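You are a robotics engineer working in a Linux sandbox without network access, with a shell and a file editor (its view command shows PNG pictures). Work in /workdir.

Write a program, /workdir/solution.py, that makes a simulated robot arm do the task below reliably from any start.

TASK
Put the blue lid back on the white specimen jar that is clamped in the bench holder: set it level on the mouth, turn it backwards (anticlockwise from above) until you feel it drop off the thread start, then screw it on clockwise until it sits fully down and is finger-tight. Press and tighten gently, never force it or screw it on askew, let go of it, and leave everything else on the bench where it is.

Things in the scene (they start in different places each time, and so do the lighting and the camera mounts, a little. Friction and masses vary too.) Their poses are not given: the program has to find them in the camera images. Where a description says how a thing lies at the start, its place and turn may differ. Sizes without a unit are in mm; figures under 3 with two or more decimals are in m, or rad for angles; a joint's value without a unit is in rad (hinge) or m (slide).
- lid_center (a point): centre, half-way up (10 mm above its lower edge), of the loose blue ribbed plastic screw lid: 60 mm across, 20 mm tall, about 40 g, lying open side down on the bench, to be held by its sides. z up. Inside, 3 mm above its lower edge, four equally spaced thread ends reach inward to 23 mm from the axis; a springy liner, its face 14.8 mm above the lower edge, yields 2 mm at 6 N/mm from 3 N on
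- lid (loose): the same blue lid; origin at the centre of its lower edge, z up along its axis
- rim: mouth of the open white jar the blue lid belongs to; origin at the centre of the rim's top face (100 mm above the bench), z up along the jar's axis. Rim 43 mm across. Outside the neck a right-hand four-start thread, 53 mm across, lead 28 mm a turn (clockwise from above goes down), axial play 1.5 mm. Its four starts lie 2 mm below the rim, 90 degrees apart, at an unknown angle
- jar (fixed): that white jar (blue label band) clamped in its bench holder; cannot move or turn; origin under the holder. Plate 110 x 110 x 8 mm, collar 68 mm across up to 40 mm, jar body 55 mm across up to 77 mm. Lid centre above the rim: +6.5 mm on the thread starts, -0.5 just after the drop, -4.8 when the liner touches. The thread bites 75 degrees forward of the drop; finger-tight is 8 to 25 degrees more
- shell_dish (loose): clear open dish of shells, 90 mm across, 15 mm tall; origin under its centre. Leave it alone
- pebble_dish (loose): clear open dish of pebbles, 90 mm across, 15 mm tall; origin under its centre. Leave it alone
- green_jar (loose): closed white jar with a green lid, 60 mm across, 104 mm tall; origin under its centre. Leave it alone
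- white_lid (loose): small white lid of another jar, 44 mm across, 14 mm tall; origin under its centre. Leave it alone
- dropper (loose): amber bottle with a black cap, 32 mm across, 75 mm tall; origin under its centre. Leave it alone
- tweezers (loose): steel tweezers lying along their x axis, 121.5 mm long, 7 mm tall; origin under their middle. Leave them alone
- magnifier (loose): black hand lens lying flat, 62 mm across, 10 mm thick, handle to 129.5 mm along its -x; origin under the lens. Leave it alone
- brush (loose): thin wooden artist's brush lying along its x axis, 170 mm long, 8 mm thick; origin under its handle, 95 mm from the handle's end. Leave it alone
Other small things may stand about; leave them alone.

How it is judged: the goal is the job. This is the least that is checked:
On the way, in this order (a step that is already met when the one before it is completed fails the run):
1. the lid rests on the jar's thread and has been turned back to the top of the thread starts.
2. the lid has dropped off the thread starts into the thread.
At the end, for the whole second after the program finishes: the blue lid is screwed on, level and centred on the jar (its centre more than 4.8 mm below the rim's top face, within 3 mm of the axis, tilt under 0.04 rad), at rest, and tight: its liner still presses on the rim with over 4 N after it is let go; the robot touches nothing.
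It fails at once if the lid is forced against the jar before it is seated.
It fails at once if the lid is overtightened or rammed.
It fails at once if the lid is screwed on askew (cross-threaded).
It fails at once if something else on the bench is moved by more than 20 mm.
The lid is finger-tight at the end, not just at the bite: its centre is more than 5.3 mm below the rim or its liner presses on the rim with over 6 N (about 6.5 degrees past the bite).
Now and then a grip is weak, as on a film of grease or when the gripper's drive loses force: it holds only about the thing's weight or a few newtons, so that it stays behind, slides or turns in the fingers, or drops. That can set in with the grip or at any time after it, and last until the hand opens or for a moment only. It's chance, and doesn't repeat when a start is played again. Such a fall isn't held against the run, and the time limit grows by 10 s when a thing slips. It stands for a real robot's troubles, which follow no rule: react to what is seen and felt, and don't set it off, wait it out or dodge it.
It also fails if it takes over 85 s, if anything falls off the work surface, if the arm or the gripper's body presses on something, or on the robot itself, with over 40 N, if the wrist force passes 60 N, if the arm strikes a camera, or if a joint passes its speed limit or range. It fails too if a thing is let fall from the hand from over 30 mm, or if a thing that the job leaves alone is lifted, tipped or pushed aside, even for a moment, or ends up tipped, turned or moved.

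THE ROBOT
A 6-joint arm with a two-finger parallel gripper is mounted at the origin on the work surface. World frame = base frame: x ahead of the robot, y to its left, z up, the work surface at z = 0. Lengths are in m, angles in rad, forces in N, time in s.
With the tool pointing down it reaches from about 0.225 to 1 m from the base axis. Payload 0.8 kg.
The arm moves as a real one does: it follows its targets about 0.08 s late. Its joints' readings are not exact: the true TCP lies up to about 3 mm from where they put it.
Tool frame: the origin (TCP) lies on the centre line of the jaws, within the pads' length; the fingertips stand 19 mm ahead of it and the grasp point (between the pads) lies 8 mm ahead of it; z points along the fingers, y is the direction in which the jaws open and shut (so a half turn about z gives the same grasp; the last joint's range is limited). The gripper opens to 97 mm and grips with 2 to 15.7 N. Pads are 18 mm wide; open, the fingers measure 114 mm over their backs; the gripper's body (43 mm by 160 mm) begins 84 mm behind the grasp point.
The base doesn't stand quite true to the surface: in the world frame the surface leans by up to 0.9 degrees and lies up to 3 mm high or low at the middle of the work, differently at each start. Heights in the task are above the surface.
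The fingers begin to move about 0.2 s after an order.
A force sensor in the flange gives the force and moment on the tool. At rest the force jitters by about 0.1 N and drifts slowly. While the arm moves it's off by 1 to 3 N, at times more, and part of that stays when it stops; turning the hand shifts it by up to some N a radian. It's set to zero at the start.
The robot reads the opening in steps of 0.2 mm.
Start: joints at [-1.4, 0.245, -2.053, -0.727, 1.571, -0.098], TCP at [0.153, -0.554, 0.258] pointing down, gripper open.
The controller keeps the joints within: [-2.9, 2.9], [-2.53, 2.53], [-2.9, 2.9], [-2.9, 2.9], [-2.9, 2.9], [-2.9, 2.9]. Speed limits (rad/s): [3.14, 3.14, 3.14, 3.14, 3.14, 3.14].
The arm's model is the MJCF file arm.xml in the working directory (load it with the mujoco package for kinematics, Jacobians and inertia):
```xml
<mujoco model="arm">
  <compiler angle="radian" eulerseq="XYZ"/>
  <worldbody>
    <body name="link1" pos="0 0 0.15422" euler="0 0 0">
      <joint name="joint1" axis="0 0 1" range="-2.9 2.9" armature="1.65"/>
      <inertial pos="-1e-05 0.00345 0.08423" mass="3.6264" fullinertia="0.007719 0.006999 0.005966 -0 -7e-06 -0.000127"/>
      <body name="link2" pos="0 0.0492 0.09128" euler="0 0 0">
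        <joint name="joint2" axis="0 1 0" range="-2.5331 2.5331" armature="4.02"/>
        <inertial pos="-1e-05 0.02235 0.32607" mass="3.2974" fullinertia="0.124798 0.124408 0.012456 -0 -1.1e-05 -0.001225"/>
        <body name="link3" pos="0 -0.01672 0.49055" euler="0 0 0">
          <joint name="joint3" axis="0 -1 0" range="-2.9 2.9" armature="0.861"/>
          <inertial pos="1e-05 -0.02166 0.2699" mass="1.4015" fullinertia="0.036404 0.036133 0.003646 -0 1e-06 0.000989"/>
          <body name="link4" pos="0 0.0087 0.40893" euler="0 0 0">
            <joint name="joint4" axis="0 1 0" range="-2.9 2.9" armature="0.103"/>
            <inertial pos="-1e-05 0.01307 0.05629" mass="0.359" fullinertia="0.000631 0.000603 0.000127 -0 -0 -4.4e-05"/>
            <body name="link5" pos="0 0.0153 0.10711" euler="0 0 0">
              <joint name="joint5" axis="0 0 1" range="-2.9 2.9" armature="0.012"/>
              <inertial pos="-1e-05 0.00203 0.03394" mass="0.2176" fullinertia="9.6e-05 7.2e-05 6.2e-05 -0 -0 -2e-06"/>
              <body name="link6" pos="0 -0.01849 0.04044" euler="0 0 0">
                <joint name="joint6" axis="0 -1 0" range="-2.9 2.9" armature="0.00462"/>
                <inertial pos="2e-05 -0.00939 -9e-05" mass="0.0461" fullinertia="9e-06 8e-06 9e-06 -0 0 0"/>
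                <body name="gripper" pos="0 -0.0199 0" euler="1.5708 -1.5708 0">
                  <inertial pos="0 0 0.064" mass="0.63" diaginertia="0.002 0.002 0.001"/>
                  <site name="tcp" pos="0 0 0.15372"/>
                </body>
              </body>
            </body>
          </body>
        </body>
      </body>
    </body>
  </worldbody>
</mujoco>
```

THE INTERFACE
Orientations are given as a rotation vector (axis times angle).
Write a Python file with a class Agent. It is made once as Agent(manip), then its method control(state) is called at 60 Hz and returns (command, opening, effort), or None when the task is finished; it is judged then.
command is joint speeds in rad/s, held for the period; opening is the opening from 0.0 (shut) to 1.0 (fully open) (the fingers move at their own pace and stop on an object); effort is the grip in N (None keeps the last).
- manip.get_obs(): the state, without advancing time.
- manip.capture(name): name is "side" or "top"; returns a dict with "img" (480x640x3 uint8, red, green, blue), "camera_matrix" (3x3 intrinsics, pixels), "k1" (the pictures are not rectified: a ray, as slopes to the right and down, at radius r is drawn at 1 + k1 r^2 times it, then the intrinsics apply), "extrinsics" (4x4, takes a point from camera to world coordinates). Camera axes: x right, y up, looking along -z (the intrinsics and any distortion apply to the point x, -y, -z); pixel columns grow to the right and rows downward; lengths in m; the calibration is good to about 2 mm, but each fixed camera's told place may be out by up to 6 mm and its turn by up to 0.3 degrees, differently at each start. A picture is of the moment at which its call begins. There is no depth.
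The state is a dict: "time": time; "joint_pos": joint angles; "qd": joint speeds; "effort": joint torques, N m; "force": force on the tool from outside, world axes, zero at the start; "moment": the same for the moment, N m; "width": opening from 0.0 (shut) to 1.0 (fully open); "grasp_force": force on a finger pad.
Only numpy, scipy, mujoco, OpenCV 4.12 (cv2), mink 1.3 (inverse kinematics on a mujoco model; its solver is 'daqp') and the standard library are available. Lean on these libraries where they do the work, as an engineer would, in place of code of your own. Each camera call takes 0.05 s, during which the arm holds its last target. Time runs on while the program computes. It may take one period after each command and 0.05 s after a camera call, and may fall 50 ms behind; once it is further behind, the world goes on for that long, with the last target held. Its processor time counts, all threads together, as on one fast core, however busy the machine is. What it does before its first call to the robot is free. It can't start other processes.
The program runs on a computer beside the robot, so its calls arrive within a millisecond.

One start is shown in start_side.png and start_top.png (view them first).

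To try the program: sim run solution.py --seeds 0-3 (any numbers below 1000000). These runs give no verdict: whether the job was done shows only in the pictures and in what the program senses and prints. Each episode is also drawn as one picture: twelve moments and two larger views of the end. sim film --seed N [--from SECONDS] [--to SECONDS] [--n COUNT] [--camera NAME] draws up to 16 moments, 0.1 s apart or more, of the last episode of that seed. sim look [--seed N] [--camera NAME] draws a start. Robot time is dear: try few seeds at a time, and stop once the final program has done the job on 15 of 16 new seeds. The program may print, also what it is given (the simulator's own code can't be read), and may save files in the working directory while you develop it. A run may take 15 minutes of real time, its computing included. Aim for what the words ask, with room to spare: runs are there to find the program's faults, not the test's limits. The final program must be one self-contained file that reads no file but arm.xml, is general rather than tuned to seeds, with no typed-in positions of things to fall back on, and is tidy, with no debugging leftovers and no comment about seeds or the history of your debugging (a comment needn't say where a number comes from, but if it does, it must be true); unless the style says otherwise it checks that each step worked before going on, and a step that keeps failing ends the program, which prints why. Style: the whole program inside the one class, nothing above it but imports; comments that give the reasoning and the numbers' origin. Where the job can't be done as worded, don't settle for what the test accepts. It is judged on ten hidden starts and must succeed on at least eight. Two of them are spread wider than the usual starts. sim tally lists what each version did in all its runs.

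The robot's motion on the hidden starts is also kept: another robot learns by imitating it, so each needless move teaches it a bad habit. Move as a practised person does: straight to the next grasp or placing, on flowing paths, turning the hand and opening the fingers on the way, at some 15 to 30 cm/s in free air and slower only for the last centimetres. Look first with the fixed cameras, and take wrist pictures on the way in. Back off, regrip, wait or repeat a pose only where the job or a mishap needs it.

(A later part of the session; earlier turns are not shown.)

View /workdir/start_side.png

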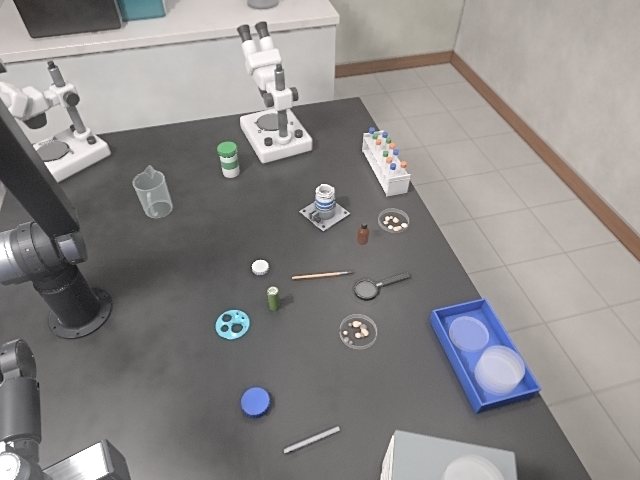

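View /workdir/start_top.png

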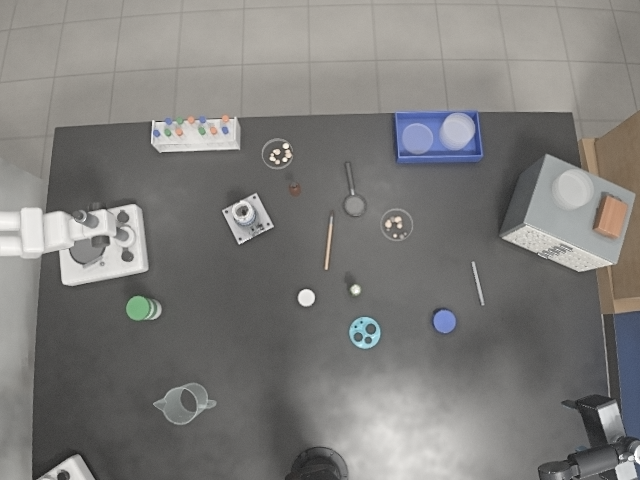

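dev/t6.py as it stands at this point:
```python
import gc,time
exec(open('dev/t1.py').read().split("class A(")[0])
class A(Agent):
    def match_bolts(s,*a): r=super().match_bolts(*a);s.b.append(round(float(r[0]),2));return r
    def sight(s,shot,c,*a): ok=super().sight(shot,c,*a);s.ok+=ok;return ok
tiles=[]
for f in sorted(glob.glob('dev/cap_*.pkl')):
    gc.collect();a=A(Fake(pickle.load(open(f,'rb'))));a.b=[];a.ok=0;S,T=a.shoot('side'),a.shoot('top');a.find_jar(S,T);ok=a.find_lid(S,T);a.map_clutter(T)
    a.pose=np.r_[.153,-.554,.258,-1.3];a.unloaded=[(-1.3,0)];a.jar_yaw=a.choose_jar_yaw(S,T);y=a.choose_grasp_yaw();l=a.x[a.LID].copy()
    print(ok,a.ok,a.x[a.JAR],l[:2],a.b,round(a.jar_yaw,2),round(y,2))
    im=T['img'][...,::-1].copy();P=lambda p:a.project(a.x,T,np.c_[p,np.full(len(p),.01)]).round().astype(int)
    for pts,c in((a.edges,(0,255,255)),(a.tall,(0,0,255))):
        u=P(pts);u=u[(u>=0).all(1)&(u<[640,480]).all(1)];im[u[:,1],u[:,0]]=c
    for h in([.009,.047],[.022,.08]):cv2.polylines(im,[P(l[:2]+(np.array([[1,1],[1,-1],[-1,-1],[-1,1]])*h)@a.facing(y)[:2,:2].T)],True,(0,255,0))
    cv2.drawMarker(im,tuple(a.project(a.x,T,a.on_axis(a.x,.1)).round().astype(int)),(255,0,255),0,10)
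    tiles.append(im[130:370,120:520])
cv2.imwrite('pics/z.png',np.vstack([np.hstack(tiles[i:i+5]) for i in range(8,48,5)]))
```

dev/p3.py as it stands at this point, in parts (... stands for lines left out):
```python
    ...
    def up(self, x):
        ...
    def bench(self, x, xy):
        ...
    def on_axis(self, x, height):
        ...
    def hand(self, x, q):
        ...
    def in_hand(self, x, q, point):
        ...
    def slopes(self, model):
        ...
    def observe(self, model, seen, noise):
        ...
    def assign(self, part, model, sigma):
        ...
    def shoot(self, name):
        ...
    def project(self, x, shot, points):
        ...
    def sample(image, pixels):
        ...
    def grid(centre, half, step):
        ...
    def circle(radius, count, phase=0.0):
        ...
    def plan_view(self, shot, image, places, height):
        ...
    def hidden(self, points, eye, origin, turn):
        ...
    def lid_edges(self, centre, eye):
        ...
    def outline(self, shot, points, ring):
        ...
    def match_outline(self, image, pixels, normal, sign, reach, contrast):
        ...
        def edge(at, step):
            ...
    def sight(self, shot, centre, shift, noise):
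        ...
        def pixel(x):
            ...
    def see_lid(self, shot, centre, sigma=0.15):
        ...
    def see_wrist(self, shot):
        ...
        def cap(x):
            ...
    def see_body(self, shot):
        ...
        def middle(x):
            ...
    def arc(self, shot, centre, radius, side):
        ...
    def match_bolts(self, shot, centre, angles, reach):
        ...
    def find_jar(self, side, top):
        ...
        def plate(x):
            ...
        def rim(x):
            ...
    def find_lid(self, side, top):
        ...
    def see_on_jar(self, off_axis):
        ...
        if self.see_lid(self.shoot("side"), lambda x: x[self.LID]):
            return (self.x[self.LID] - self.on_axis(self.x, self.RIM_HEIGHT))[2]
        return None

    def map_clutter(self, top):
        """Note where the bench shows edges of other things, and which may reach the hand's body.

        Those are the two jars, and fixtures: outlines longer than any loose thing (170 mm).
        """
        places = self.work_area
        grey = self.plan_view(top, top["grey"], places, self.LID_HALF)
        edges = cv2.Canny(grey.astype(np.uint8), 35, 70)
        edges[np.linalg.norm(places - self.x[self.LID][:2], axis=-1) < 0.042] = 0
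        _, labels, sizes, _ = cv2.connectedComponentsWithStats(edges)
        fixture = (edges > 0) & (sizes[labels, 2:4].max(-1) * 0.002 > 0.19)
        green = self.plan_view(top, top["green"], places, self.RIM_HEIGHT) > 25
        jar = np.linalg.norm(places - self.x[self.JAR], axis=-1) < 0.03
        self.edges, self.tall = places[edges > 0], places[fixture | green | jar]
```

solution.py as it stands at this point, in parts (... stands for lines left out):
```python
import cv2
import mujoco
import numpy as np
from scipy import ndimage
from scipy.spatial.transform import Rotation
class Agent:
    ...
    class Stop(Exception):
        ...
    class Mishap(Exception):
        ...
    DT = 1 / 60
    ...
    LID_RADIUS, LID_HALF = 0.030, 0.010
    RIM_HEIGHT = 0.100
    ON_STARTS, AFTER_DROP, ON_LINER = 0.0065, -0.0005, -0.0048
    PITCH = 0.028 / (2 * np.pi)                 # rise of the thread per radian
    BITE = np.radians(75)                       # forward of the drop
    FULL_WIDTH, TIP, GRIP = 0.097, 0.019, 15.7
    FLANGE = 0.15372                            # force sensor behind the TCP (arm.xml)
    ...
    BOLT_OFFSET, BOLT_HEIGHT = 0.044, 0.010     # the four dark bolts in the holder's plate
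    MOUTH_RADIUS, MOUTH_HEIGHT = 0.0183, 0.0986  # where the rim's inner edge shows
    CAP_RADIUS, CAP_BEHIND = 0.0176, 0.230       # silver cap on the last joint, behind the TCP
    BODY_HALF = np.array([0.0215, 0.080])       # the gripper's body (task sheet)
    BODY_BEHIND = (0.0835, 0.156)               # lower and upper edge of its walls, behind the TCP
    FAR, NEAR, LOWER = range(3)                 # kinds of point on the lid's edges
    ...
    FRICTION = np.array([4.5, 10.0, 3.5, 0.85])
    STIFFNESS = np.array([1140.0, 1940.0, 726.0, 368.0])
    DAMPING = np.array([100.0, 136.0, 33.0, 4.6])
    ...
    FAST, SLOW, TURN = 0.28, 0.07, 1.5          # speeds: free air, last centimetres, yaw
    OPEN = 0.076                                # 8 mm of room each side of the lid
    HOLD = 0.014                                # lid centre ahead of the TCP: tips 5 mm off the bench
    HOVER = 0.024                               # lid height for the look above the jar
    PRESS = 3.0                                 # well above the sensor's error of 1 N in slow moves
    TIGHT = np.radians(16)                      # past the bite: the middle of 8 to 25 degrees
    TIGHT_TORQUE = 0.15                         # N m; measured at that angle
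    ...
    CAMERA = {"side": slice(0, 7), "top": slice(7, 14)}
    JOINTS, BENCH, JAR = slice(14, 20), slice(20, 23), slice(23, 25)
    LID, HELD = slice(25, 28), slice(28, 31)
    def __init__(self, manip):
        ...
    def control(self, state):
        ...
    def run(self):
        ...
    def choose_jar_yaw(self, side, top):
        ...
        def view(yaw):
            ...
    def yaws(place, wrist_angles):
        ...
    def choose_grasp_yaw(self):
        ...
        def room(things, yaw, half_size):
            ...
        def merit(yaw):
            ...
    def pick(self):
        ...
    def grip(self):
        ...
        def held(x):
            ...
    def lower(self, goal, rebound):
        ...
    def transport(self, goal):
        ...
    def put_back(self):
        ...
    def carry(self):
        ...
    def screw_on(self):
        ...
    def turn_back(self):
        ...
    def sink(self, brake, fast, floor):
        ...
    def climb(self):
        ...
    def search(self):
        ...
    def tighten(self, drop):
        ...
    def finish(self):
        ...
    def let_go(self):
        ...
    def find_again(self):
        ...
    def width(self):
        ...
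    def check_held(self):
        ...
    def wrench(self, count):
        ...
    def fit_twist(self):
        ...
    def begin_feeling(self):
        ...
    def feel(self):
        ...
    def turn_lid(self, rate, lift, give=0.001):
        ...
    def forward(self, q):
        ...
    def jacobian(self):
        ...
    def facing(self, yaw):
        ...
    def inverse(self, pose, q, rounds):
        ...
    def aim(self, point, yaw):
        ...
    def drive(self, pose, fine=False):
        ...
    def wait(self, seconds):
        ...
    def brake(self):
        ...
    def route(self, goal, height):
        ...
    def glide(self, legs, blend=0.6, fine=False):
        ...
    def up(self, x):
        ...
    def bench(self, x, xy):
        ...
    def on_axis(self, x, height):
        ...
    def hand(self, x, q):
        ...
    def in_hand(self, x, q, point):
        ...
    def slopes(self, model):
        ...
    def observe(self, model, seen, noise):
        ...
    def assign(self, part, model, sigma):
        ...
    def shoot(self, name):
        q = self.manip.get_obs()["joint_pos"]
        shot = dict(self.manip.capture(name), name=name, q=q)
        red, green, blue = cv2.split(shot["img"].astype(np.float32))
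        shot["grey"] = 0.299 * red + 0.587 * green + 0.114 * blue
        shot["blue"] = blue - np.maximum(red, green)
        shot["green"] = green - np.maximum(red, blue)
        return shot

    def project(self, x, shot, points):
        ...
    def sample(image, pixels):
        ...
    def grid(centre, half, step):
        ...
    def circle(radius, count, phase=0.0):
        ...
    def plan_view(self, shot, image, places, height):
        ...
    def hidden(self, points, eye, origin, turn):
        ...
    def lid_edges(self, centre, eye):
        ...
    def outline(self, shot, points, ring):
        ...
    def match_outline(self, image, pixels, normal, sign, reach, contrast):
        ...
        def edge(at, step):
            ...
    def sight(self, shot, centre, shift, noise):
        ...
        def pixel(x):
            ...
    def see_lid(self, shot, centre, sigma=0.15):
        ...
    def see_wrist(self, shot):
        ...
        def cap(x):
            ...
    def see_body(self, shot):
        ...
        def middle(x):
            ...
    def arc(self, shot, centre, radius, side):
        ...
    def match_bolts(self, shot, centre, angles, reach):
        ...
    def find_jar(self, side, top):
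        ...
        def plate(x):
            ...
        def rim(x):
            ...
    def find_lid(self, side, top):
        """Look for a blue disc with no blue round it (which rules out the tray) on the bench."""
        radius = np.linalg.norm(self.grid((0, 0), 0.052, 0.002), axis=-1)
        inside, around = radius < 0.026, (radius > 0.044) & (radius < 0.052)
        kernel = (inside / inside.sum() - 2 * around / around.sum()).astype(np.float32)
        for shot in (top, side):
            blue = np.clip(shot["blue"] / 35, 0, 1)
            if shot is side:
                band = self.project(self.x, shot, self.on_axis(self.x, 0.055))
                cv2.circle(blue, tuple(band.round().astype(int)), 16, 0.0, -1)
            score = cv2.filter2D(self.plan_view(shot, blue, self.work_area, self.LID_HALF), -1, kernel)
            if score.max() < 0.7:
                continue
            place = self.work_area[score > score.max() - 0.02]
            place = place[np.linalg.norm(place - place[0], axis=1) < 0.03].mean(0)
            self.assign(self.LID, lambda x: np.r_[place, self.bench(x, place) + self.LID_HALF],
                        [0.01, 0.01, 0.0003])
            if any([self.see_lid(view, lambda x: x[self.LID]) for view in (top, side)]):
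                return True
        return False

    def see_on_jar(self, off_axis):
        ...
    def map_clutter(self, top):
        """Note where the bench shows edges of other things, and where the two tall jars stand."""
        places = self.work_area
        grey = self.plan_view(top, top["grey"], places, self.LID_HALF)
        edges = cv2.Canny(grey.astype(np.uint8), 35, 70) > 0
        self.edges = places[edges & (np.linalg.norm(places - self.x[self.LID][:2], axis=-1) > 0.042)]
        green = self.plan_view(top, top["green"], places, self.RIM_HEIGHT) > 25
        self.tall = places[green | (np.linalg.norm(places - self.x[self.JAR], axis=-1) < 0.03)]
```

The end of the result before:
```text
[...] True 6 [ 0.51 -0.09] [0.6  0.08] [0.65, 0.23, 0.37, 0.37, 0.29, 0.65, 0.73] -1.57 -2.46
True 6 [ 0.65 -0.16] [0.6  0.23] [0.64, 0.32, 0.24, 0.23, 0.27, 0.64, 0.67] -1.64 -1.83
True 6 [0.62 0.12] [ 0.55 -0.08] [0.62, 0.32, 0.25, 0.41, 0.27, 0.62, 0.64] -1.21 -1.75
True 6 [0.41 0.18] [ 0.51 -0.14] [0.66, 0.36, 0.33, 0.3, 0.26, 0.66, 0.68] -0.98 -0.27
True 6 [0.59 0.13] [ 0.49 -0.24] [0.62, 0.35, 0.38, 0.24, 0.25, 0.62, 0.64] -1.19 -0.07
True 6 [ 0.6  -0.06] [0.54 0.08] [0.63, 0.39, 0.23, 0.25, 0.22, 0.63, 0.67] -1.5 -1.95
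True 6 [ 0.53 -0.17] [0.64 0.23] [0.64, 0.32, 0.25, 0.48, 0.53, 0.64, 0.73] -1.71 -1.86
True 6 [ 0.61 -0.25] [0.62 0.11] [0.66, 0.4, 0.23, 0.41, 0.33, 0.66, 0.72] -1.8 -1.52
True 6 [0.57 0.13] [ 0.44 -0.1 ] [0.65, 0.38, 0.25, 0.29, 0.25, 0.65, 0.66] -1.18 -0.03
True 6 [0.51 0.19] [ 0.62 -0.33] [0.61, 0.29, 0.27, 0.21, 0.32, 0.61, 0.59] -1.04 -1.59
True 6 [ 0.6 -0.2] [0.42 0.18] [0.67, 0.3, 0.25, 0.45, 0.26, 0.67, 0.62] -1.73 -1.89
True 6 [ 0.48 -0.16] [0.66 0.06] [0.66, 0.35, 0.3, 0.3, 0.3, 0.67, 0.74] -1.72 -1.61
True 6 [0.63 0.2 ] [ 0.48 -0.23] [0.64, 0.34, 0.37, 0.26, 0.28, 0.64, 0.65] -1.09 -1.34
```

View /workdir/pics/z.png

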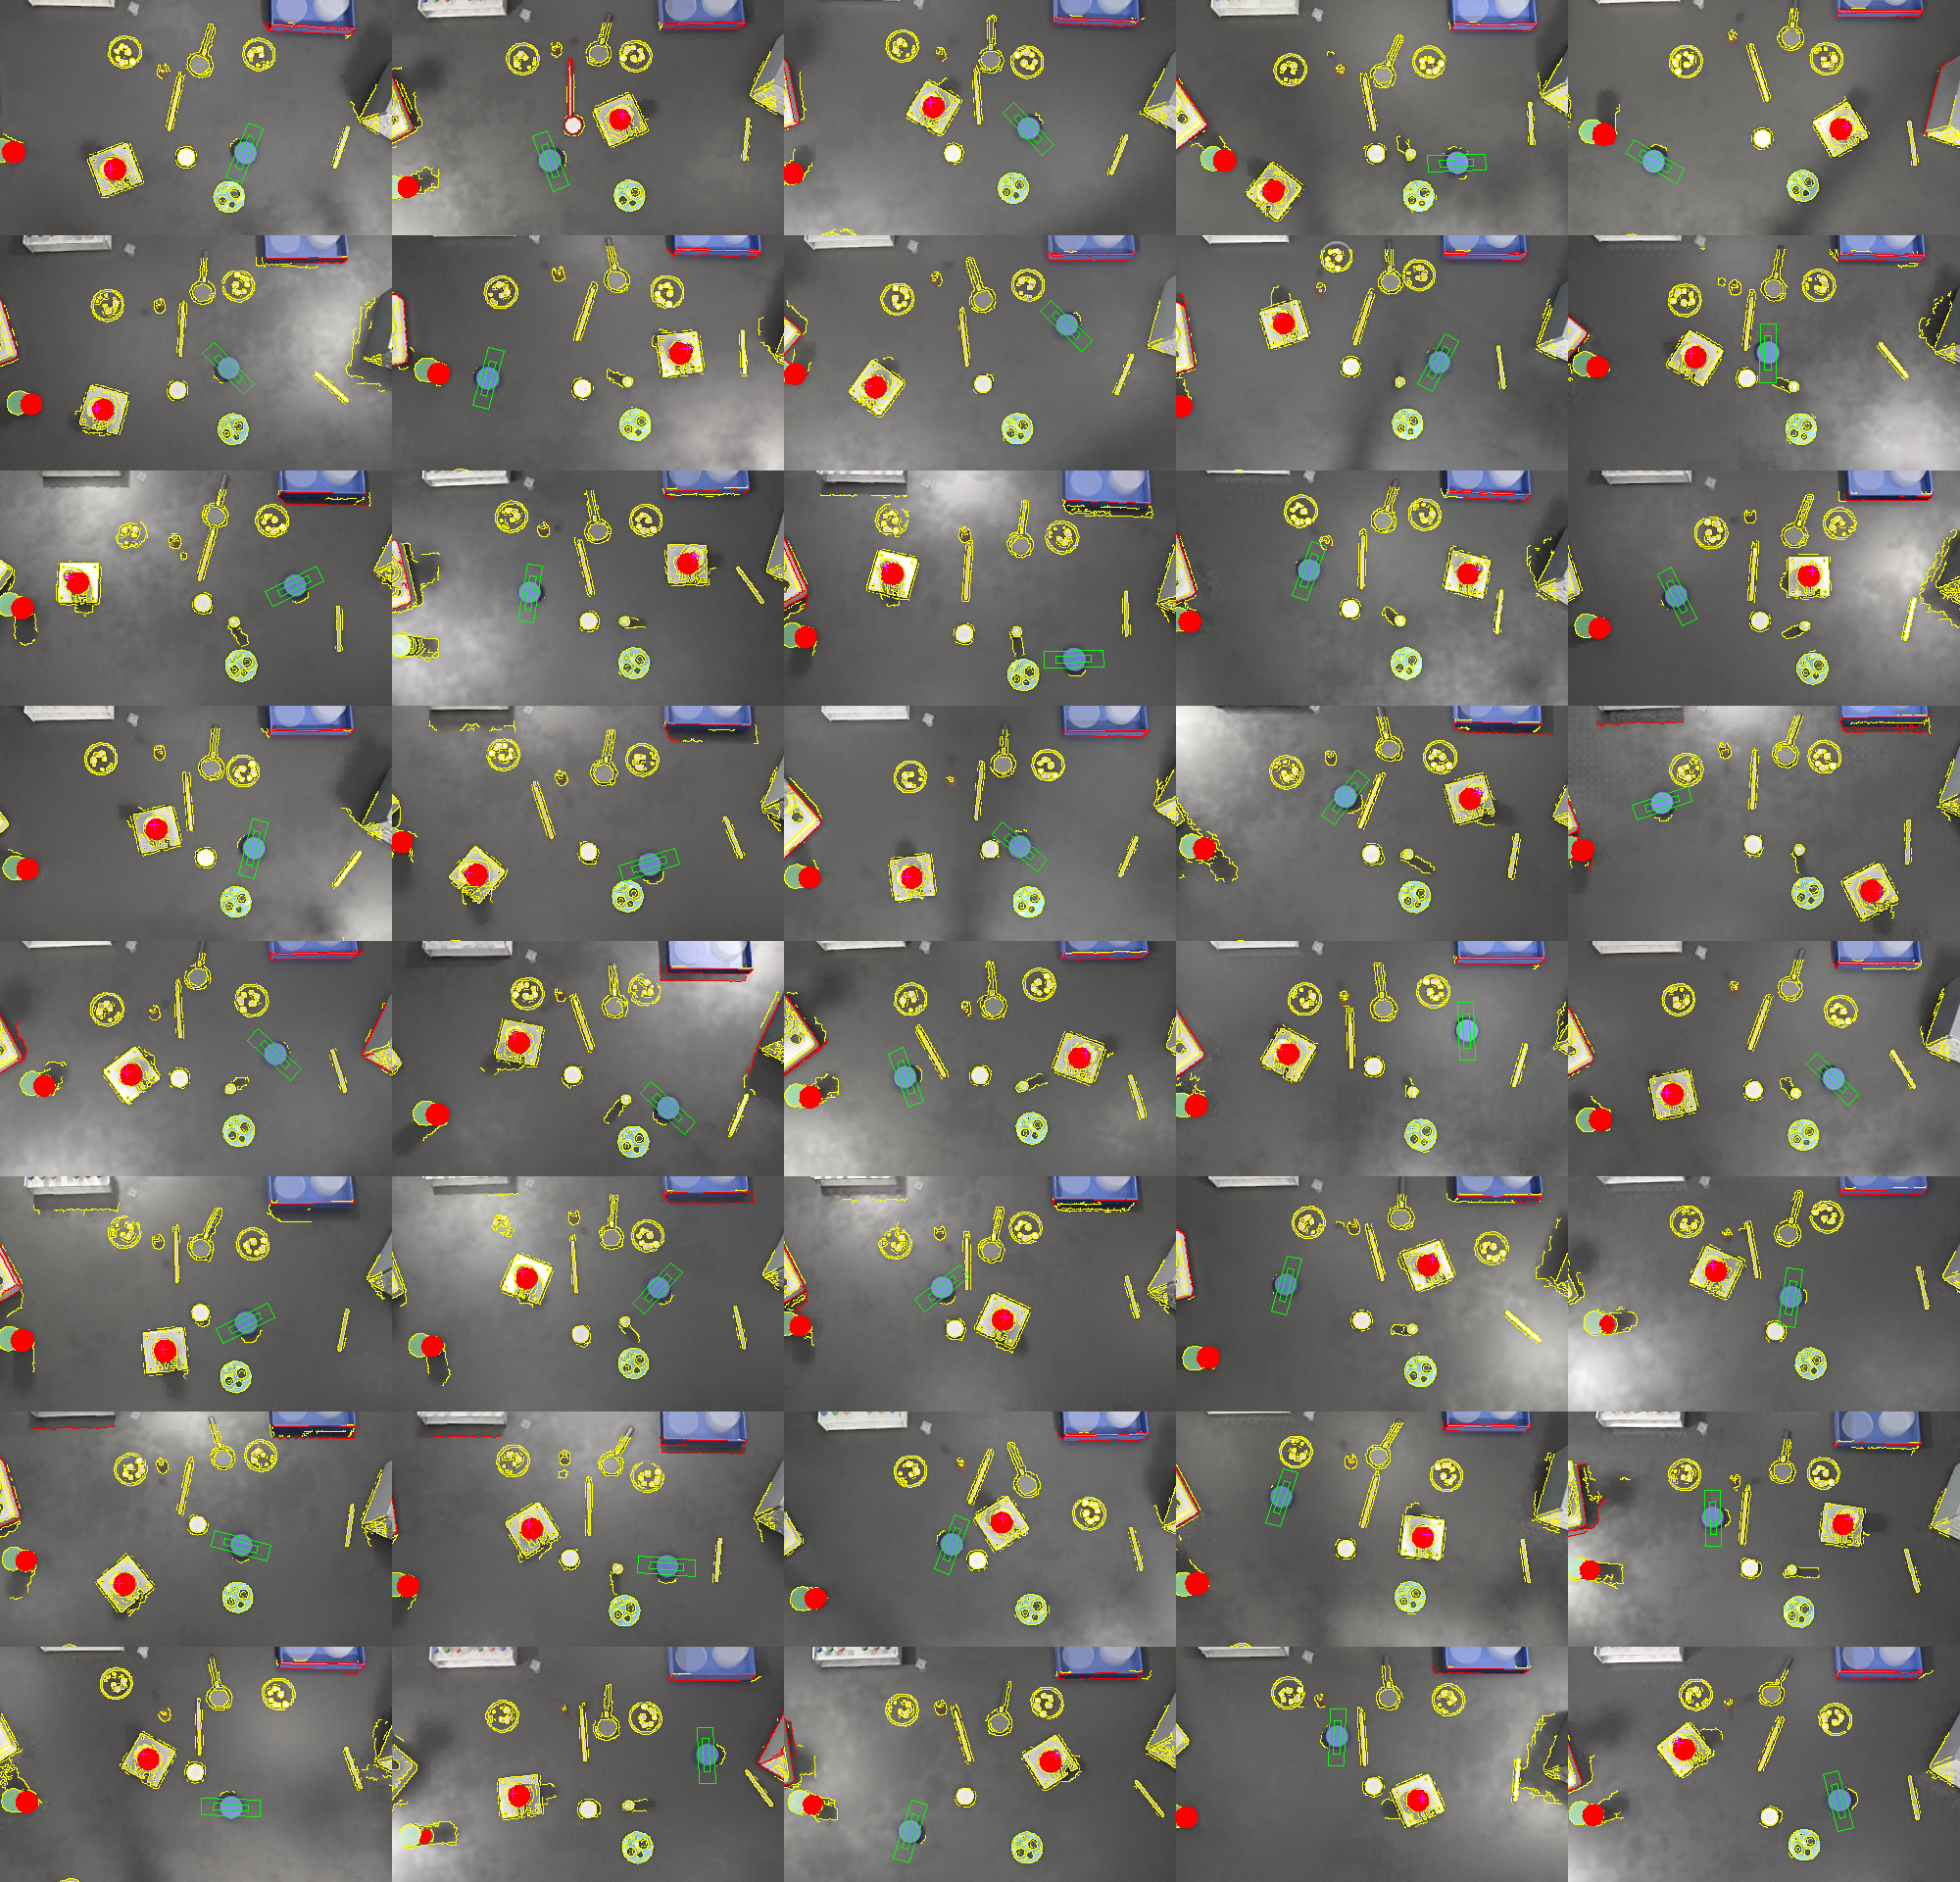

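```bash
cd /workdir; python - <<'E'
exec(open('dev/sub.py').read())
sub('dev/p3.py',("Those are the two jars, and fixtures: outlines longer than any loose thing (170 mm).","Those are the two jars, and fixtures: outlines that run off the work area or are longer than\n        any loose thing (170 mm)."),
("        fixture = (edges > 0) & (sizes[labels, 2:4].max(-1) * 0.002 > 0.19)\n","        large = sizes[:, 2:4].max(1) * 0.002 > 0.19\n        large[labels[:, [0, 1, -2, -1]]] = True\n        fixture = (edges > 0) & large[labels]\n"),
("self.RIM_HEIGHT) > 25","self.RIM_HEIGHT) > 15"),("[:5]]:","[:8]]:"),
('shot["blue"] = blue - np.maximum(red, green)','shot["blue"] = blue - np.maximum(red, green) - 0.2 * abs(green - red)   # cyan scores nothing'),
('''        for shot in (top, side):
            blue = np.clip(shot["blue"] / 35, 0, 1)
''','''        # The last two tries are for a lid paled by glare.
        for shot, full_blue in ((top, 35), (side, 35), (top, 18), (side, 18)):
            blue = np.clip(shot["blue"] / full_blue, 0, 1)
'''),("            if shot is side:\n                band","            if shot is side:    # blank out the jar's blue band\n                band"))
E
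python dev/t6.py | awk '{print $1,$2}' | sort | uniq -c; python dev/replay.py 2 3 4 5 6 7 8 9 10 11 12 13 14 15 16 | tail -1; cat dev/p1.py dev/p2.py dev/p3.py > solution.py; cat solution.py; awk 'length>101' solution.py
```

```text
     48 True 6
mean [-0.2 -0.3 -0.4  0.7 -0.2 -1. ] sd [0.8 1.  1.6 0.7 0.8 1.4]
import cv2
import mujoco
import numpy as np
from scipy import ndimage
from scipy.spatial.transform import Rotation


class Agent:
    """Puts the blue lid back on the clamped jar.

    The lid has 1.5 mm of room on the neck, while the cameras may be out by 10 mm and the arm by
    3 mm. So one Kalman filter estimates those errors along with the places of lid and jar, and the
    held lid is measured just above the jar, where the errors cancel. The thread is found by feel.

    The job is a generator that yields one command per control period. Units are m, rad, N and s.
    "Yaw" is the turn of the hand about the vertical, anticlockwise from above.
    """

    class Stop(Exception):
        """The job cannot go on; the message says why."""

    class Mishap(Exception):
        """A step did not work; the lid has to be let go of and gripped anew."""

    DT = 1 / 60

    # From the task sheet. Lid heights are those of its centre above the rim.
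    LID_RADIUS, LID_HALF = 0.030, 0.010
    RIM_HEIGHT = 0.100
    ON_STARTS, AFTER_DROP, ON_LINER = 0.0065, -0.0005, -0.0048
    PITCH = 0.028 / (2 * np.pi)                 # rise of the thread per radian
    BITE = np.radians(75)                       # forward of the drop
    FULL_WIDTH, TIP, GRIP = 0.097, 0.019, 15.7
    FLANGE = 0.15372                            # force sensor behind the TCP (arm.xml)

    # Landmarks, fitted so that the sightings in both cameras agree with each other and with touch.
    BOLT_OFFSET, BOLT_HEIGHT = 0.044, 0.010     # the four dark bolts in the holder's plate
    MOUTH_RADIUS, MOUTH_HEIGHT = 0.0183, 0.0986  # where the rim's inner edge shows
    CAP_RADIUS, CAP_BEHIND = 0.0176, 0.230       # silver cap on the last joint, behind the TCP

    BODY_HALF = np.array([0.0215, 0.080])       # the gripper's body (task sheet)
    BODY_BEHIND = (0.0835, 0.156)               # lower and upper edge of its walls, behind the TCP
    FAR, NEAR, LOWER = range(3)                 # kinds of point on the lid's edges

    # Fitted to the logged torques of the four big joints: dry friction (N m) and the servos'
    # stiffness (N m/rad) and damping (N m s/rad). The two small joints follow well enough unaided.
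    FRICTION = np.array([4.5, 10.0, 3.5, 0.85])
    STIFFNESS = np.array([1140.0, 1940.0, 726.0, 368.0])
    DAMPING = np.array([100.0, 136.0, 33.0, 4.6])

    # Choices.
    FAST, SLOW, TURN = 0.28, 0.07, 1.5          # speeds: free air, last centimetres, yaw
    OPEN = 0.076                                # 8 mm of room each side of the lid
    HOLD = 0.014                                # lid centre ahead of the TCP: tips 5 mm off the bench
    HOVER = 0.024                               # lid height for the look above the jar
    PRESS = 3.0                                 # well above the sensor's error of 1 N in slow moves
    LIGHT = 5.0                                 # a grip that turns the lid but lets the thread level it
    TIGHT = np.radians(16)                      # past the bite: the middle of 8 to 25 degrees
    TIGHT_TORQUE = 0.15                         # N m; measured at that angle

    # The filter's state: each camera's error (shift, turn, zoom), the joints' zero errors, the
    # bench (height, two slopes), the jar's axis, the lid at rest, the lid in the tool frame.
    CAMERA = {"side": slice(0, 7), "top": slice(7, 14)}
    JOINTS, BENCH, JAR = slice(14, 20), slice(20, 23), slice(23, 25)
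    LID, HELD = slice(25, 28), slice(28, 31)

    def __init__(self, manip):
        cv2.setNumThreads(1)
        self.manip = manip
        self.model = mujoco.MjModel.from_xml_path("arm.xml")
        self.data = mujoco.MjData(self.model)

        # Standard deviations: about half of the limits on the task sheet.
        camera = [0.003] * 3 + [0.0025] * 3 + [0.002]
        self.x = np.zeros(31)
        self.cov = np.diag(np.square(2 * camera + [0.002] * 6 + [0.003, 0.007, 0.007] + [0.0] * 8))
        self.middle = np.zeros(2)               # pivot of the bench's lean; set to the jar's place
        self.work_area = self.grid((0.52, 0.0), (0.34, 0.56), 0.002)

        self.history = []                       # every state so far
        self.unloaded = []                      # (yaw, wrench) with the hand still and free
        self.opening, self.effort = self.FULL_WIDTH, self.GRIP
        self.lean = np.zeros(3)                 # the hand's lean, a rotation vector
        self.lead = np.zeros(6)                 # how far the servos' targets lead the goal
        self.pace = np.zeros(6)                 # the goal's joint speeds, smoothed
        self.at_jar = False                     # the lid has come as far as the jar
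        self.in_thread = False                  # and has dropped into the thread
        self.mishaps = []
        self.job = self.run()

    def control(self, state):
        self.history.append(state)
        try:
            return next(self.job), self.opening / self.FULL_WIDTH, self.effort
        except StopIteration:
            return None
        except self.Stop as reason:
            print(f"Stopped: {reason}.")
            return None

    # ------------------------------------------------------------------ the job

    def run(self):
        self.goal = self.followed = self.history[-1]["joint_pos"]
        self.targets = [self.goal] * 3
        origin, turn = self.forward(self.goal)
        self.pose = self.home = np.r_[origin, np.arctan2(turn[1, 0], turn[0, 0])]
        self.unloaded.append((self.pose[3], np.zeros(6)))

        side, top = self.shoot("side"), self.shoot("top")
        self.find_jar(side, top)
        if not self.find_lid(side, top):
            raise self.Stop("the lid is not to be seen")
        self.map_clutter(top)
        self.jar_yaw = self.choose_jar_yaw(side, top)

        on_jar = False
        while True:
            try:
                if on_jar:
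                    yield from self.grip()
                else:
                    yield from self.pick()
                    yield from self.carry()
                yield from self.screw_on()
                yield from self.finish()
                return
            except self.Mishap as mishap:
                print(f"At {self.history[-1]['time']:.1f} s: {mishap}.")
                self.mishaps.append(str(mishap))
                yield from self.brake()
                yield from self.let_go()
                if self.mishaps.count(str(mishap)) == 3 or self.history[-1]["time"] > 75:
                    raise self.Stop(f"{mishap}, and trying again has not helped")
                on_jar = yield from self.find_again()

    def choose_jar_yaw(self, side, top):
        """The yaw at which the side camera sees most of the lid above the jar."""
        centre = self.on_axis(self.x, self.RIM_HEIGHT + self.HOVER)
        origin = centre + [0, 0, self.HOLD]

        def view(yaw):
            seen = 0.0
            for shot in (side, top):
                eye = shot["extrinsics"][:3, 3]
                points, _, _ = self.lid_edges(centre, eye)
                seen += np.sqrt(np.mean(~self.hidden(points, eye, origin, self.facing(yaw))))
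            return seen

        # The last joint must have room for 140 degrees back, and for 100 forward from a drop that
        # comes after only 15.
        return max(self.yaws(centre, np.linspace(-0.3, 1.3, 17)), key=view)

    @staticmethod
    def yaws(place, wrist_angles):
        """The hand's yaws at a place for angles of the last joint (to about 0.05, by arm.xml)."""
        return np.arctan2(place[1], place[0]) - 0.1 - wrist_angles

    def choose_grasp_yaw(self):
        """The yaw that keeps the fingers and the hand's body clear of the lid's neighbours."""
        lid = self.x[self.LID][:2]
        edges, tall = (things[np.linalg.norm(things - lid, axis=1) < 0.12] - lid
                       for things in (self.edges, self.tall))

        def room(things, yaw, half_size):
            outside = np.maximum(abs(things @ self.facing(yaw)[:2, :2]) - half_size, 0)
            gap = np.linalg.norm(outside, axis=1).min(initial=0.02)
            return gap + 3 * min(gap, 0.005)    # the first millimetres matter most

        def merit(yaw):
            fingers, body = [0.009, self.OPEN / 2 + 0.009], [0.022, 0.08]
            # The sensor's offset can only be learnt if the hand has turned by 0.5 rad or so.
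            spread = np.ptp([yaw, self.jar_yaw] + [y for y, _ in self.unloaded])
            turning = abs(yaw - self.pose[3]) + abs(yaw - self.jar_yaw)
            return (room(edges, yaw, fingers) + room(tall, yaw, body)
                    + 0.06 * room(edges, yaw, body)         # any other thing just might be tall
                    + 0.012 * min(spread, 0.5) - 0.001 * turning)

        return max(self.yaws(lid, np.linspace(-2.5, 2.5, 51)), key=merit)

    def pick(self):
        """Go to the lid on the bench, correct the aim just above it, and grip it."""
        self.at_jar = self.in_thread = False
        above = self.aim(self.x[self.LID] + [0, 0, 0.05], self.choose_grasp_yaw())
        self.opening = self.OPEN
        # The fingertips cross above the box beside the start (0.17 m tall in the pictures).
        yield from self.glide(self.route(above, 0.21))
        self.see_body(self.shoot("side"))
        self.see_wrist(self.shoot("top"))
        self.unloaded.append((self.pose[3], self.wrench(4)))
        yield from self.grip()

    def grip(self):
        """Lower the open fingers round the lid and close them on its sides."""
        yield from self.lower(self.aim(self.x[self.LID] + [0, 0, self.HOLD], self.pose[3]), 0.003)
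        self.opening, self.effort = 0.0, self.GRIP
        for tick in range(70):
            yield self.drive(self.pose, fine=True)
            if tick > 20 and np.ptp([s["width"] for s in self.history[-5:]]) < 0.003:
                break
        if abs(self.width() - 2 * self.LID_RADIUS) > 0.003:
            raise self.Mishap("the fingers did not close on the lid")
        if self.history[-1]["grasp_force"] < self.GRIP / 2:
            raise self.Mishap("the grip is weak")
        q = self.history[-1]["joint_pos"]

        def held(x):
            origin, turn = self.hand(x, q)
            return turn.T @ (x[self.LID] - origin) * [1, 0, 1]     # the jaws centre it along y

        self.assign(self.HELD, held, [0.0005, 0.0003, 0.0005])

    def lower(self, goal, rebound):
        """Go down to a pose. The bench's height is only known to 2 mm or so, so stop at a touch."""
        free = self.wrench(4)[2]
        slow = goal + [0, 0, np.clip(self.pose[2] - goal[2], 0, 0.006), 0]
        for command in self.glide([(slow, self.SLOW), (goal, 0.017)], 0.35, fine=True):
            yield command
            if self.wrench(2)[2] - free > 4:
                self.pose[2] = self.forward(self.history[-1]["joint_pos"])[0][2] + rebound
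                return

    def transport(self, goal):
        """Move the lid. At a TCP height of 0.17 it clears the tallest neighbour by some 40 mm."""
        for command in self.glide(self.route(goal, 0.17)):
            yield command
            self.at_jar = np.linalg.norm(self.pose[:2] - self.x[self.JAR]) < 0.025
            self.check_held()

    def put_back(self):
        """Return the lid to where it was picked up; the bench sets it level again."""
        yield from self.transport(self.source + [0, 0, 0.025, 0])
        yield from self.lower(self.source, 0.0)

    def carry(self):
        """Bring the lid above the jar and measure it there."""
        self.source = self.pose
        centre = self.on_axis(self.x, self.RIM_HEIGHT + self.HOVER)
        hover = self.aim(centre - self.facing(self.jar_yaw) @ self.x[self.HELD], self.jar_yaw)
        yield from self.transport(hover)
        yield from self.wait(0.1)
        side, top = self.shoot("side"), self.shoot("top")
        self.unloaded.append((self.pose[3], self.wrench(4)))
        self.see_wrist(top)
        self.see_body(side)
        seen = self.see_lid(side, lambda x: self.in_hand(x, side["q"], x[self.HELD]))
        self.see_lid(top, lambda x: self.in_hand(x, top["q"], x[self.HELD]), 0.35)  # half hidden
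        self.check_held()
        # A lid that has shifted may be askew. If it cannot be made out on a later try either, the
        # sightings of the hand alone are good enough to feel the way from.
        if (not seen and not self.mishaps) or self.x[self.HELD][2] > self.HOLD + 0.008:
            yield from self.put_back()
            raise self.Mishap("the lid has shifted in the fingers")

    def screw_on(self):
        self.begin_feeling()
        drop = None
        if not self.in_thread:
            drop = yield from self.turn_back()
            self.in_thread = True
        yield from self.tighten(drop)

    def turn_back(self):
        """Set the lid on the thread and turn it back until it drops. Returns the yaw of the drop.

        A lid that merely slides off the rim's edge sinks too, so a drop only counts if the lid has
        first climbed the thread.
        """
        yield from self.sink(0.012, 0.02, self.AFTER_DROP - 0.004)
        stalls = 0
        while True:
            start = self.feel()[0]
            top, yaw = yield from self.climb()
            climbed = top - start > 0.0012
            yield from self.sink(top - 0.0035 if climbed else top, 0.012, top - 0.010)
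            landing = self.feel()[0]
            if climbed and top - landing > 0.004:
                if abs(top - self.ON_STARTS) > 0.004:
                    raise self.Mishap("the lid dropped from the wrong height")
                return yaw
            stalls = stalls + 1 if abs(landing - start) < 0.001 else 0
            # Turning has not raised it. Twice makes sure, unless it is plainly too high.
            if stalls >= (1 if landing > self.ON_STARTS + 0.0015 else 2):
                if landing < self.ON_STARTS - 0.001:
                    raise self.Mishap("the lid does not turn with the fingers")
                if self.goal[5] < -1.8:
                    yield from self.put_back()      # let go on the rim, it might fall off
                    raise self.Mishap("the lid does not find the neck")
                yield from self.search()
                stalls = 0

    def sink(self, brake, fast, floor):
        """Lower the lid until it bears on the jar, at the speed fast while above the height brake."""
        speed = 0.0
        while True:
            height, yaw, press, _ = self.feel()
            # At 5 mm/s the servos' lag adds about 3 N to the touch.
            wanted, touch = (fast, 4.0) if height > brake + 0.001 else (0.005, 1.8)
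            if press > touch:
                return
            if height < floor:
                raise self.Mishap("the lid slides in the fingers")
            if press < touch / 2:
                self.press_zero += 0.05 * press     # follow the sensor's drift while nothing touches
< truncated lines 307-695 >
...], height)], -1)
        return self.sample(image, self.project(self.x, shot, points))

    def hidden(self, points, eye, origin, turn):
        """Which points the hand hides from a camera: body, fingers, wrist and the link before it.

        The shapes are the task sheet's or read off the pictures, plus about 4 mm.
        """
        sight = eye - points
        sight /= np.linalg.norm(sight, axis=1, keepdims=True)
        rays = points[:, None] + np.arange(0.002, 0.36, 0.005)[:, None] * sight[:, None] - origin
        x, y, z = np.moveaxis(rays @ turn, -1, 0)
        body = (abs(x) < 0.026) & (abs(y) < 0.084) & (z < -0.068) & (z > -0.161)
        fingers = (abs(x) < 0.013) & (abs(y) > 0.027) & (abs(y) < 0.043) & (z < 0.023) & (z > -0.08)
        wrist = (np.hypot(x, y) < 0.026) & (z < -0.14) & (z > -0.23)
        inward = -origin[:2] / np.linalg.norm(origin[:2])
        along, across = rays[..., :2] @ inward, rays[..., :2] @ [-inward[1], inward[0]]
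        link = (along > 0) & (along < 0.2) & (np.hypot(across, z + 0.192) < 0.032)
        return (body | fingers | wrist | link).any(1)

    def lid_edges(self, centre, eye):
        """Points on the lid's top edge and the near half of its lower edge, as a camera sees it.

        Returns the points, their outward directions and their kind (FAR, NEAR or LOWER).
        """
        ring = self.circle(self.LID_RADIUS, 64)
        near = ring @ (eye - centre) > 0
        half = self.LID_HALF * self.up(self.x)
        points = centre + np.r_[0.99 * ring + half, ring[near] - half]    # the top shows a shade smaller
        kind = np.r_[np.where(near, self.NEAR, self.FAR), np.full(near.sum(), self.LOWER)]
        return points, np.r_[ring, ring[near]], kind

    def outline(self, shot, points, ring):
        """Pixels of points on level circles (ring: their outward directions), and the normals."""
        pixels = self.project(self.x, shot, points)
        tangent = self.project(self.x, shot, points + 0.01 * np.cross([0, 0, 1], ring)) - pixels
        return pixels, tangent[:, ::-1] * [-1, 1] / np.linalg.norm(tangent, axis=1, keepdims=True)

    def match_outline(self, image, pixels, normal, sign, reach, contrast):
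        """Slide an outline onto the image's edges; sign is +1 where its inside is the brighter.

        Returns the shift in pixels, its covariance and the share of points that lie on an edge.
        """
        darker = 0.7 * normal * np.reshape(sign, (-1, 1))

        def edge(at, step):
            return self.sample(image, at - step) - self.sample(image, at + step)

        shifts = self.grid((0, 0), reach, 0.5).reshape(-1, 2)
        support = np.clip(edge(pixels + shifts[:, None], darker), 0, 4 * contrast).sum(1)
        fit = np.r_[shifts[support.argmax()], 0.0]
        # The third unknown lets the outline swell by a fraction of a pixel, as blur makes it do.
        rows = np.c_[normal, np.ones(len(normal))]
        for _ in range(3):
            along = (rows @ fit)[:, None] + np.linspace(-1.75, 1.75, 15)
            strength = edge(pixels[:, None] + along[..., None] * normal[:, None], darker[:, None])
            peak = strength.max(1)
            crest = np.maximum(strength - 0.5 * peak[:, None], 1e-6)
            found = (crest * along).sum(1) / crest.sum(1)
            near = np.maximum(1 - ((found - rows @ fit) / 1.3) ** 2, 0) ** 2
            good = near * np.clip(peak / contrast - 1, 0, 3) / 3
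            # Neighbouring points share pixels, so each counts as no better than 0.4 pixel.
            info = rows.T * good / 0.4 ** 2
            cov = np.linalg.inv(info @ rows + np.diag([0.01, 0.01, 0.15 ** -2]))
            fit = cov @ info @ found
        return fit[:2], cov[:2, :2], np.mean((near > 0.3) & (peak > contrast))

    def sight(self, shot, centre, shift, noise):
        """Tell the filter that the point centre(state) shows shifted from where it was expected."""
        def pixel(x):
            return self.project(x, shot, centre(x))
        return self.observe(pixel, pixel(self.x) + shift, noise)

    def see_lid(self, shot, centre, sigma=0.15):
        """Measure the lid whose centre is centre(state) by the part the hand leaves in view.

        The pictures' colour is blurred over some pixels, so it only finds the silhouette roughly;
        the sharp brightness edges then place the lid to a fraction of a pixel.
        """
        eye = shot["extrinsics"][:3, 3]
        points, ring, kind = self.lid_edges(centre(self.x), eye)
        clear = ~self.hidden(points, eye, *self.hand(self.x, shot["q"]))
        kind = kind[clear]
        outer = kind != self.NEAR
        if outer.sum() < 10:
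            return False
        pixels, normal = self.outline(shot, points[clear], ring[clear])
        rough, _, share = self.match_outline(shot["blue"], pixels[outer], normal[outer], 1, 7, 5)
        if share < 0.5:
            return False
        pixels = pixels + rough
        # The lid's wall is darker than its top and, where it shows at all, than what lies below.
        inside, outside = (self.sample(shot["grey"], pixels + d * normal) for d in (-2.5, 2.5))
        sign = np.select([kind == self.NEAR, kind == self.LOWER], [1, -1], np.sign(inside - outside))
        shift, noise, share = self.match_outline(shot["grey"], pixels, normal, sign, 1.5, 8)
        return share > 0.4 and self.sight(shot, centre, rough + shift, noise + sigma ** 2 * np.eye(2))

    def see_wrist(self, shot):
        """Tie the top camera to the arm by the bright cap on the last joint."""
        def cap(x):
            return self.in_hand(x, shot["q"], np.array([0, 0, -self.CAP_BEHIND]))
        pixels, normal = self.outline(shot, *self.arc(shot, cap(self.x), self.CAP_RADIUS, 1))
        shift, noise, share = self.match_outline(shot["grey"], pixels, normal, 1, 6, 12)
        return share > 0.6 and self.sight(shot, cap, shift, noise + 0.45 ** 2 * np.eye(2))

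    def see_body(self, shot):
        """Tie the side camera to the arm by the outline of the gripper body's black walls."""
        def middle(x):
            return self.in_hand(x, shot["q"], np.array([0, 0, -np.mean(self.BODY_BEHIND)]))
        origin, turn = self.hand(self.x, shot["q"])
        eye = turn.T @ (shot["extrinsics"][:3, 3] - origin)
        # Seen from the camera, the walls run from one corner over the nearest corner to a third.
        corners = np.sign(eye[:2]) * self.BODY_HALF * [[-1, 1], [1, 1], [1, -1]]
        if abs(eye[1]) < self.BODY_HALF[1]:
            corners = corners[1:]
        low, high = (np.c_[corners, np.full(len(corners), -z)] for z in self.BODY_BEHIND)
        ends = self.project(self.x, shot, origin + np.r_[low, high[::-1]] @ turn.T)
        pixels, normals = [], []
        for a, b in zip(ends, np.roll(ends, -1, 0)):
            length = np.linalg.norm(b - a)
            pixels += [a + (b - a) * s / length for s in np.arange(2, length - 1, 2)]
            normals += [(b - a)[::-1] * [1, -1] / length] * (len(pixels) - len(normals))
        outward = np.sign(cv2.contourArea(ends.astype(np.float32), oriented=True))
        # On the square root, black against the dark bench counts nearly as much as against white.
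        shift, noise, share = self.match_outline(
            16 * np.sqrt(shot["grey"]), np.array(pixels), outward * np.array(normals), -1, 8, 10)
        return share > 0.45 and self.sight(shot, middle, shift, noise + 0.35 ** 2 * np.eye(2))

    def arc(self, shot, centre, radius, side):
        """The two thirds of a level circle that lie far from a camera (side 1) or near it (-1)."""
        ring = self.circle(radius, 48)
        away = (centre - shot["extrinsics"][:3, 3])[:2]
        ring = ring[side * ring[:, :2] @ away > -0.5 * radius * np.linalg.norm(away)]
        return centre + ring, ring

    def match_bolts(self, shot, centre, angles, reach):
        """Best fit of the plate's bolts near a point: darkness, the plate's turn, pixel shift."""
        if "spots" not in shot:
            closed = cv2.morphologyEx(shot["grey"], cv2.MORPH_CLOSE, np.ones((5, 5)))
            shot["spots"] = cv2.GaussianBlur(1 - shot["grey"] / (closed + 1), (0, 0), 0.8)
        toward = (shot["extrinsics"][:3, 3] - centre) / (shot["extrinsics"][2, 3] - centre[2])
        heights = np.linspace(0, self.RIM_HEIGHT, 11)[:, None, None]
        best = (-1.0, 0.0, np.zeros(2))
        for angle_step, half, step in ((None, reach, 1.0), (0.007, 1.0, 0.1)):
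            shifts = self.grid(best[2], half, step).reshape(-1, 2)
            tries = angles if angle_step is None else best[1] + angle_step * np.arange(-4, 5)
            best = (-1.0,) + best[1:]
            for angle in tries:
                bolts = self.circle(self.BOLT_OFFSET * np.sqrt(2), 4, angle)
                # A bolt is left out if its line of sight runs through the jar.
                clear = np.linalg.norm((bolts + heights * toward)[..., :2], axis=-1).min(0) > 0.033
                pixels = self.project(self.x, shot, centre + bolts[clear])
                dark = np.sqrt(self.sample(shot["spots"], pixels + shifts[:, None]).clip(0)).mean(1)
                if dark.max() > best[0]:
                    best = (dark.max(), angle, shifts[dark.argmax()])
        return best

    def find_jar(self, side, top):
        """The jar is a dark mouth in a bright ring, with four bolts round it and a blue band."""
        places = self.work_area
        grey = self.plan_view(top, top["grey"], places, self.RIM_HEIGHT)
        smooth = cv2.blur(grey, (3, 3))
        ring = np.min([np.roll(smooth, step, (0, 1))
                       for step in self.circle(11, 12)[:, :2].round().astype(int)], 0)
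        mouth = ring - cv2.blur(grey, (11, 11))
        peaks = np.argwhere(mouth == ndimage.maximum_filter(mouth, 21))
        candidates = []
        for i, j in peaks[np.argsort(-mouth[tuple(peaks.T)])[:8]]:
            place = places[i, j]
            dark, angle, _ = self.match_bolts(
                top, np.r_[place, self.BOLT_HEIGHT], np.radians(np.arange(0, 90, 3)), 3)
            band = self.plan_view(side, side["blue"], self.grid(place, 0.04, 0.002), 0.06)
            candidates.append((dark + min(mouth[i, j], 80) / 300 + min(np.mean(band > 25), 0.15),
                               dark, angle, *place))
        _, dark, angle, *place = max(candidates)
        if dark < 0.35:
            raise self.Stop("the jar is not to be seen")
        self.middle = np.array(place)
        self.assign(self.JAR, lambda x: self.middle, [0.01, 0.01])

        def plate(x):
            return self.on_axis(x, self.BOLT_HEIGHT)

        def rim(x):
            return self.on_axis(x, self.MOUTH_HEIGHT)

        for shot, reach in ((top, 3), (side, 9)):
            dark, _, shift = self.match_bolts(shot, plate(self.x), [angle], reach)
            if dark > 0.3:
                self.sight(shot, plate, shift, 0.15 ** 2 * np.eye(2))
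            # From above, the far edge of the mouth is white on white, so only the near one counts.
            ring = self.circle(self.MOUTH_RADIUS, 48)
            edge = (self.arc(shot, rim(self.x), self.MOUTH_RADIUS, -1) if shot is top
                    else (rim(self.x) + ring, ring))
            shift, noise, share = self.match_outline(
                shot["grey"], *self.outline(shot, *edge), -1, 1.5, 10)
            if share > 0.5:
                self.sight(shot, rim, shift, noise + 0.16 ** 2 * np.eye(2))

    def find_lid(self, side, top):
        """Look for a blue disc with no blue round it (which rules out the tray) on the bench."""
        radius = np.linalg.norm(self.grid((0, 0), 0.052, 0.002), axis=-1)
        inside, around = radius < 0.026, (radius > 0.044) & (radius < 0.052)
        kernel = (inside / inside.sum() - 2 * around / around.sum()).astype(np.float32)
        # The last two tries are for a lid paled by glare.
        for shot, full_blue in ((top, 35), (side, 35), (top, 18), (side, 18)):
            blue = np.clip(shot["blue"] / full_blue, 0, 1)
            if shot is side:    # blank out the jar's blue band
                band = self.project(self.x, shot, self.on_axis(self.x, 0.055))
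                cv2.circle(blue, tuple(band.round().astype(int)), 16, 0.0, -1)
            score = cv2.filter2D(self.plan_view(shot, blue, self.work_area, self.LID_HALF), -1, kernel)
            if score.max() < 0.7:
                continue
            place = self.work_area[score > score.max() - 0.02]
            place = place[np.linalg.norm(place - place[0], axis=1) < 0.03].mean(0)
            self.assign(self.LID, lambda x: np.r_[place, self.bench(x, place) + self.LID_HALF],
                        [0.01, 0.01, 0.0003])
            if any([self.see_lid(view, lambda x: x[self.LID]) for view in (top, side)]):
                return True
        return False

    def see_on_jar(self, off_axis):
        """The height of a lid that sits on the jar, or None if none is seen there."""
        self.assign(self.LID, lambda x: self.on_axis(x, self.RIM_HEIGHT), [off_axis, off_axis, 0.005])
        if self.see_lid(self.shoot("side"), lambda x: x[self.LID]):
            return (self.x[self.LID] - self.on_axis(self.x, self.RIM_HEIGHT))[2]
        return None

    def map_clutter(self, top):
        """Note where the bench shows edges of other things, and which may reach the hand's body.

        Those are the two jars, and fixtures: outlines that run off the work area or are longer than
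        any loose thing (170 mm).
        """
        places = self.work_area
        grey = self.plan_view(top, top["grey"], places, self.LID_HALF)
        edges = cv2.Canny(grey.astype(np.uint8), 35, 70)
        edges[np.linalg.norm(places - self.x[self.LID][:2], axis=-1) < 0.042] = 0
        _, labels, sizes, _ = cv2.connectedComponentsWithStats(edges)
        large = sizes[:, 2:4].max(1) * 0.002 > 0.19
        large[labels[:, [0, 1, -2, -1]]] = True
        fixture = (edges > 0) & large[labels]
        green = self.plan_view(top, top["green"], places, self.RIM_HEIGHT) > 15
        jar = np.linalg.norm(places - self.x[self.JAR], axis=-1) < 0.03
        self.edges, self.tall = places[edges > 0], places[fixture | green | jar]
    HOLD = 0.014                                # lid centre ahead of the TCP: tips 5 mm off the bench
    LIGHT = 5.0                                 # a grip that turns the lid but lets the thread level it
        """Lower the lid until it bears on the jar, at the speed fast while above the height brake."""
        print("The lid is on and finger-tight" + ("." if height else ", by feel; it could not be seen."))
        points = centre + np.r_[0.99 * ring + half, ring[near] - half]    # the top shows a shade smaller
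        return share > 0.4 and self.sight(shot, centre, rough + shift, noise + sigma ** 2 * np.eye(2))
            score = cv2.filter2D(self.plan_view(shot, blue, self.work_area, self.LID_HALF), -1, kernel)
        self.assign(self.LID, lambda x: self.on_axis(x, self.RIM_HEIGHT), [off_axis, off_axis, 0.005])
```

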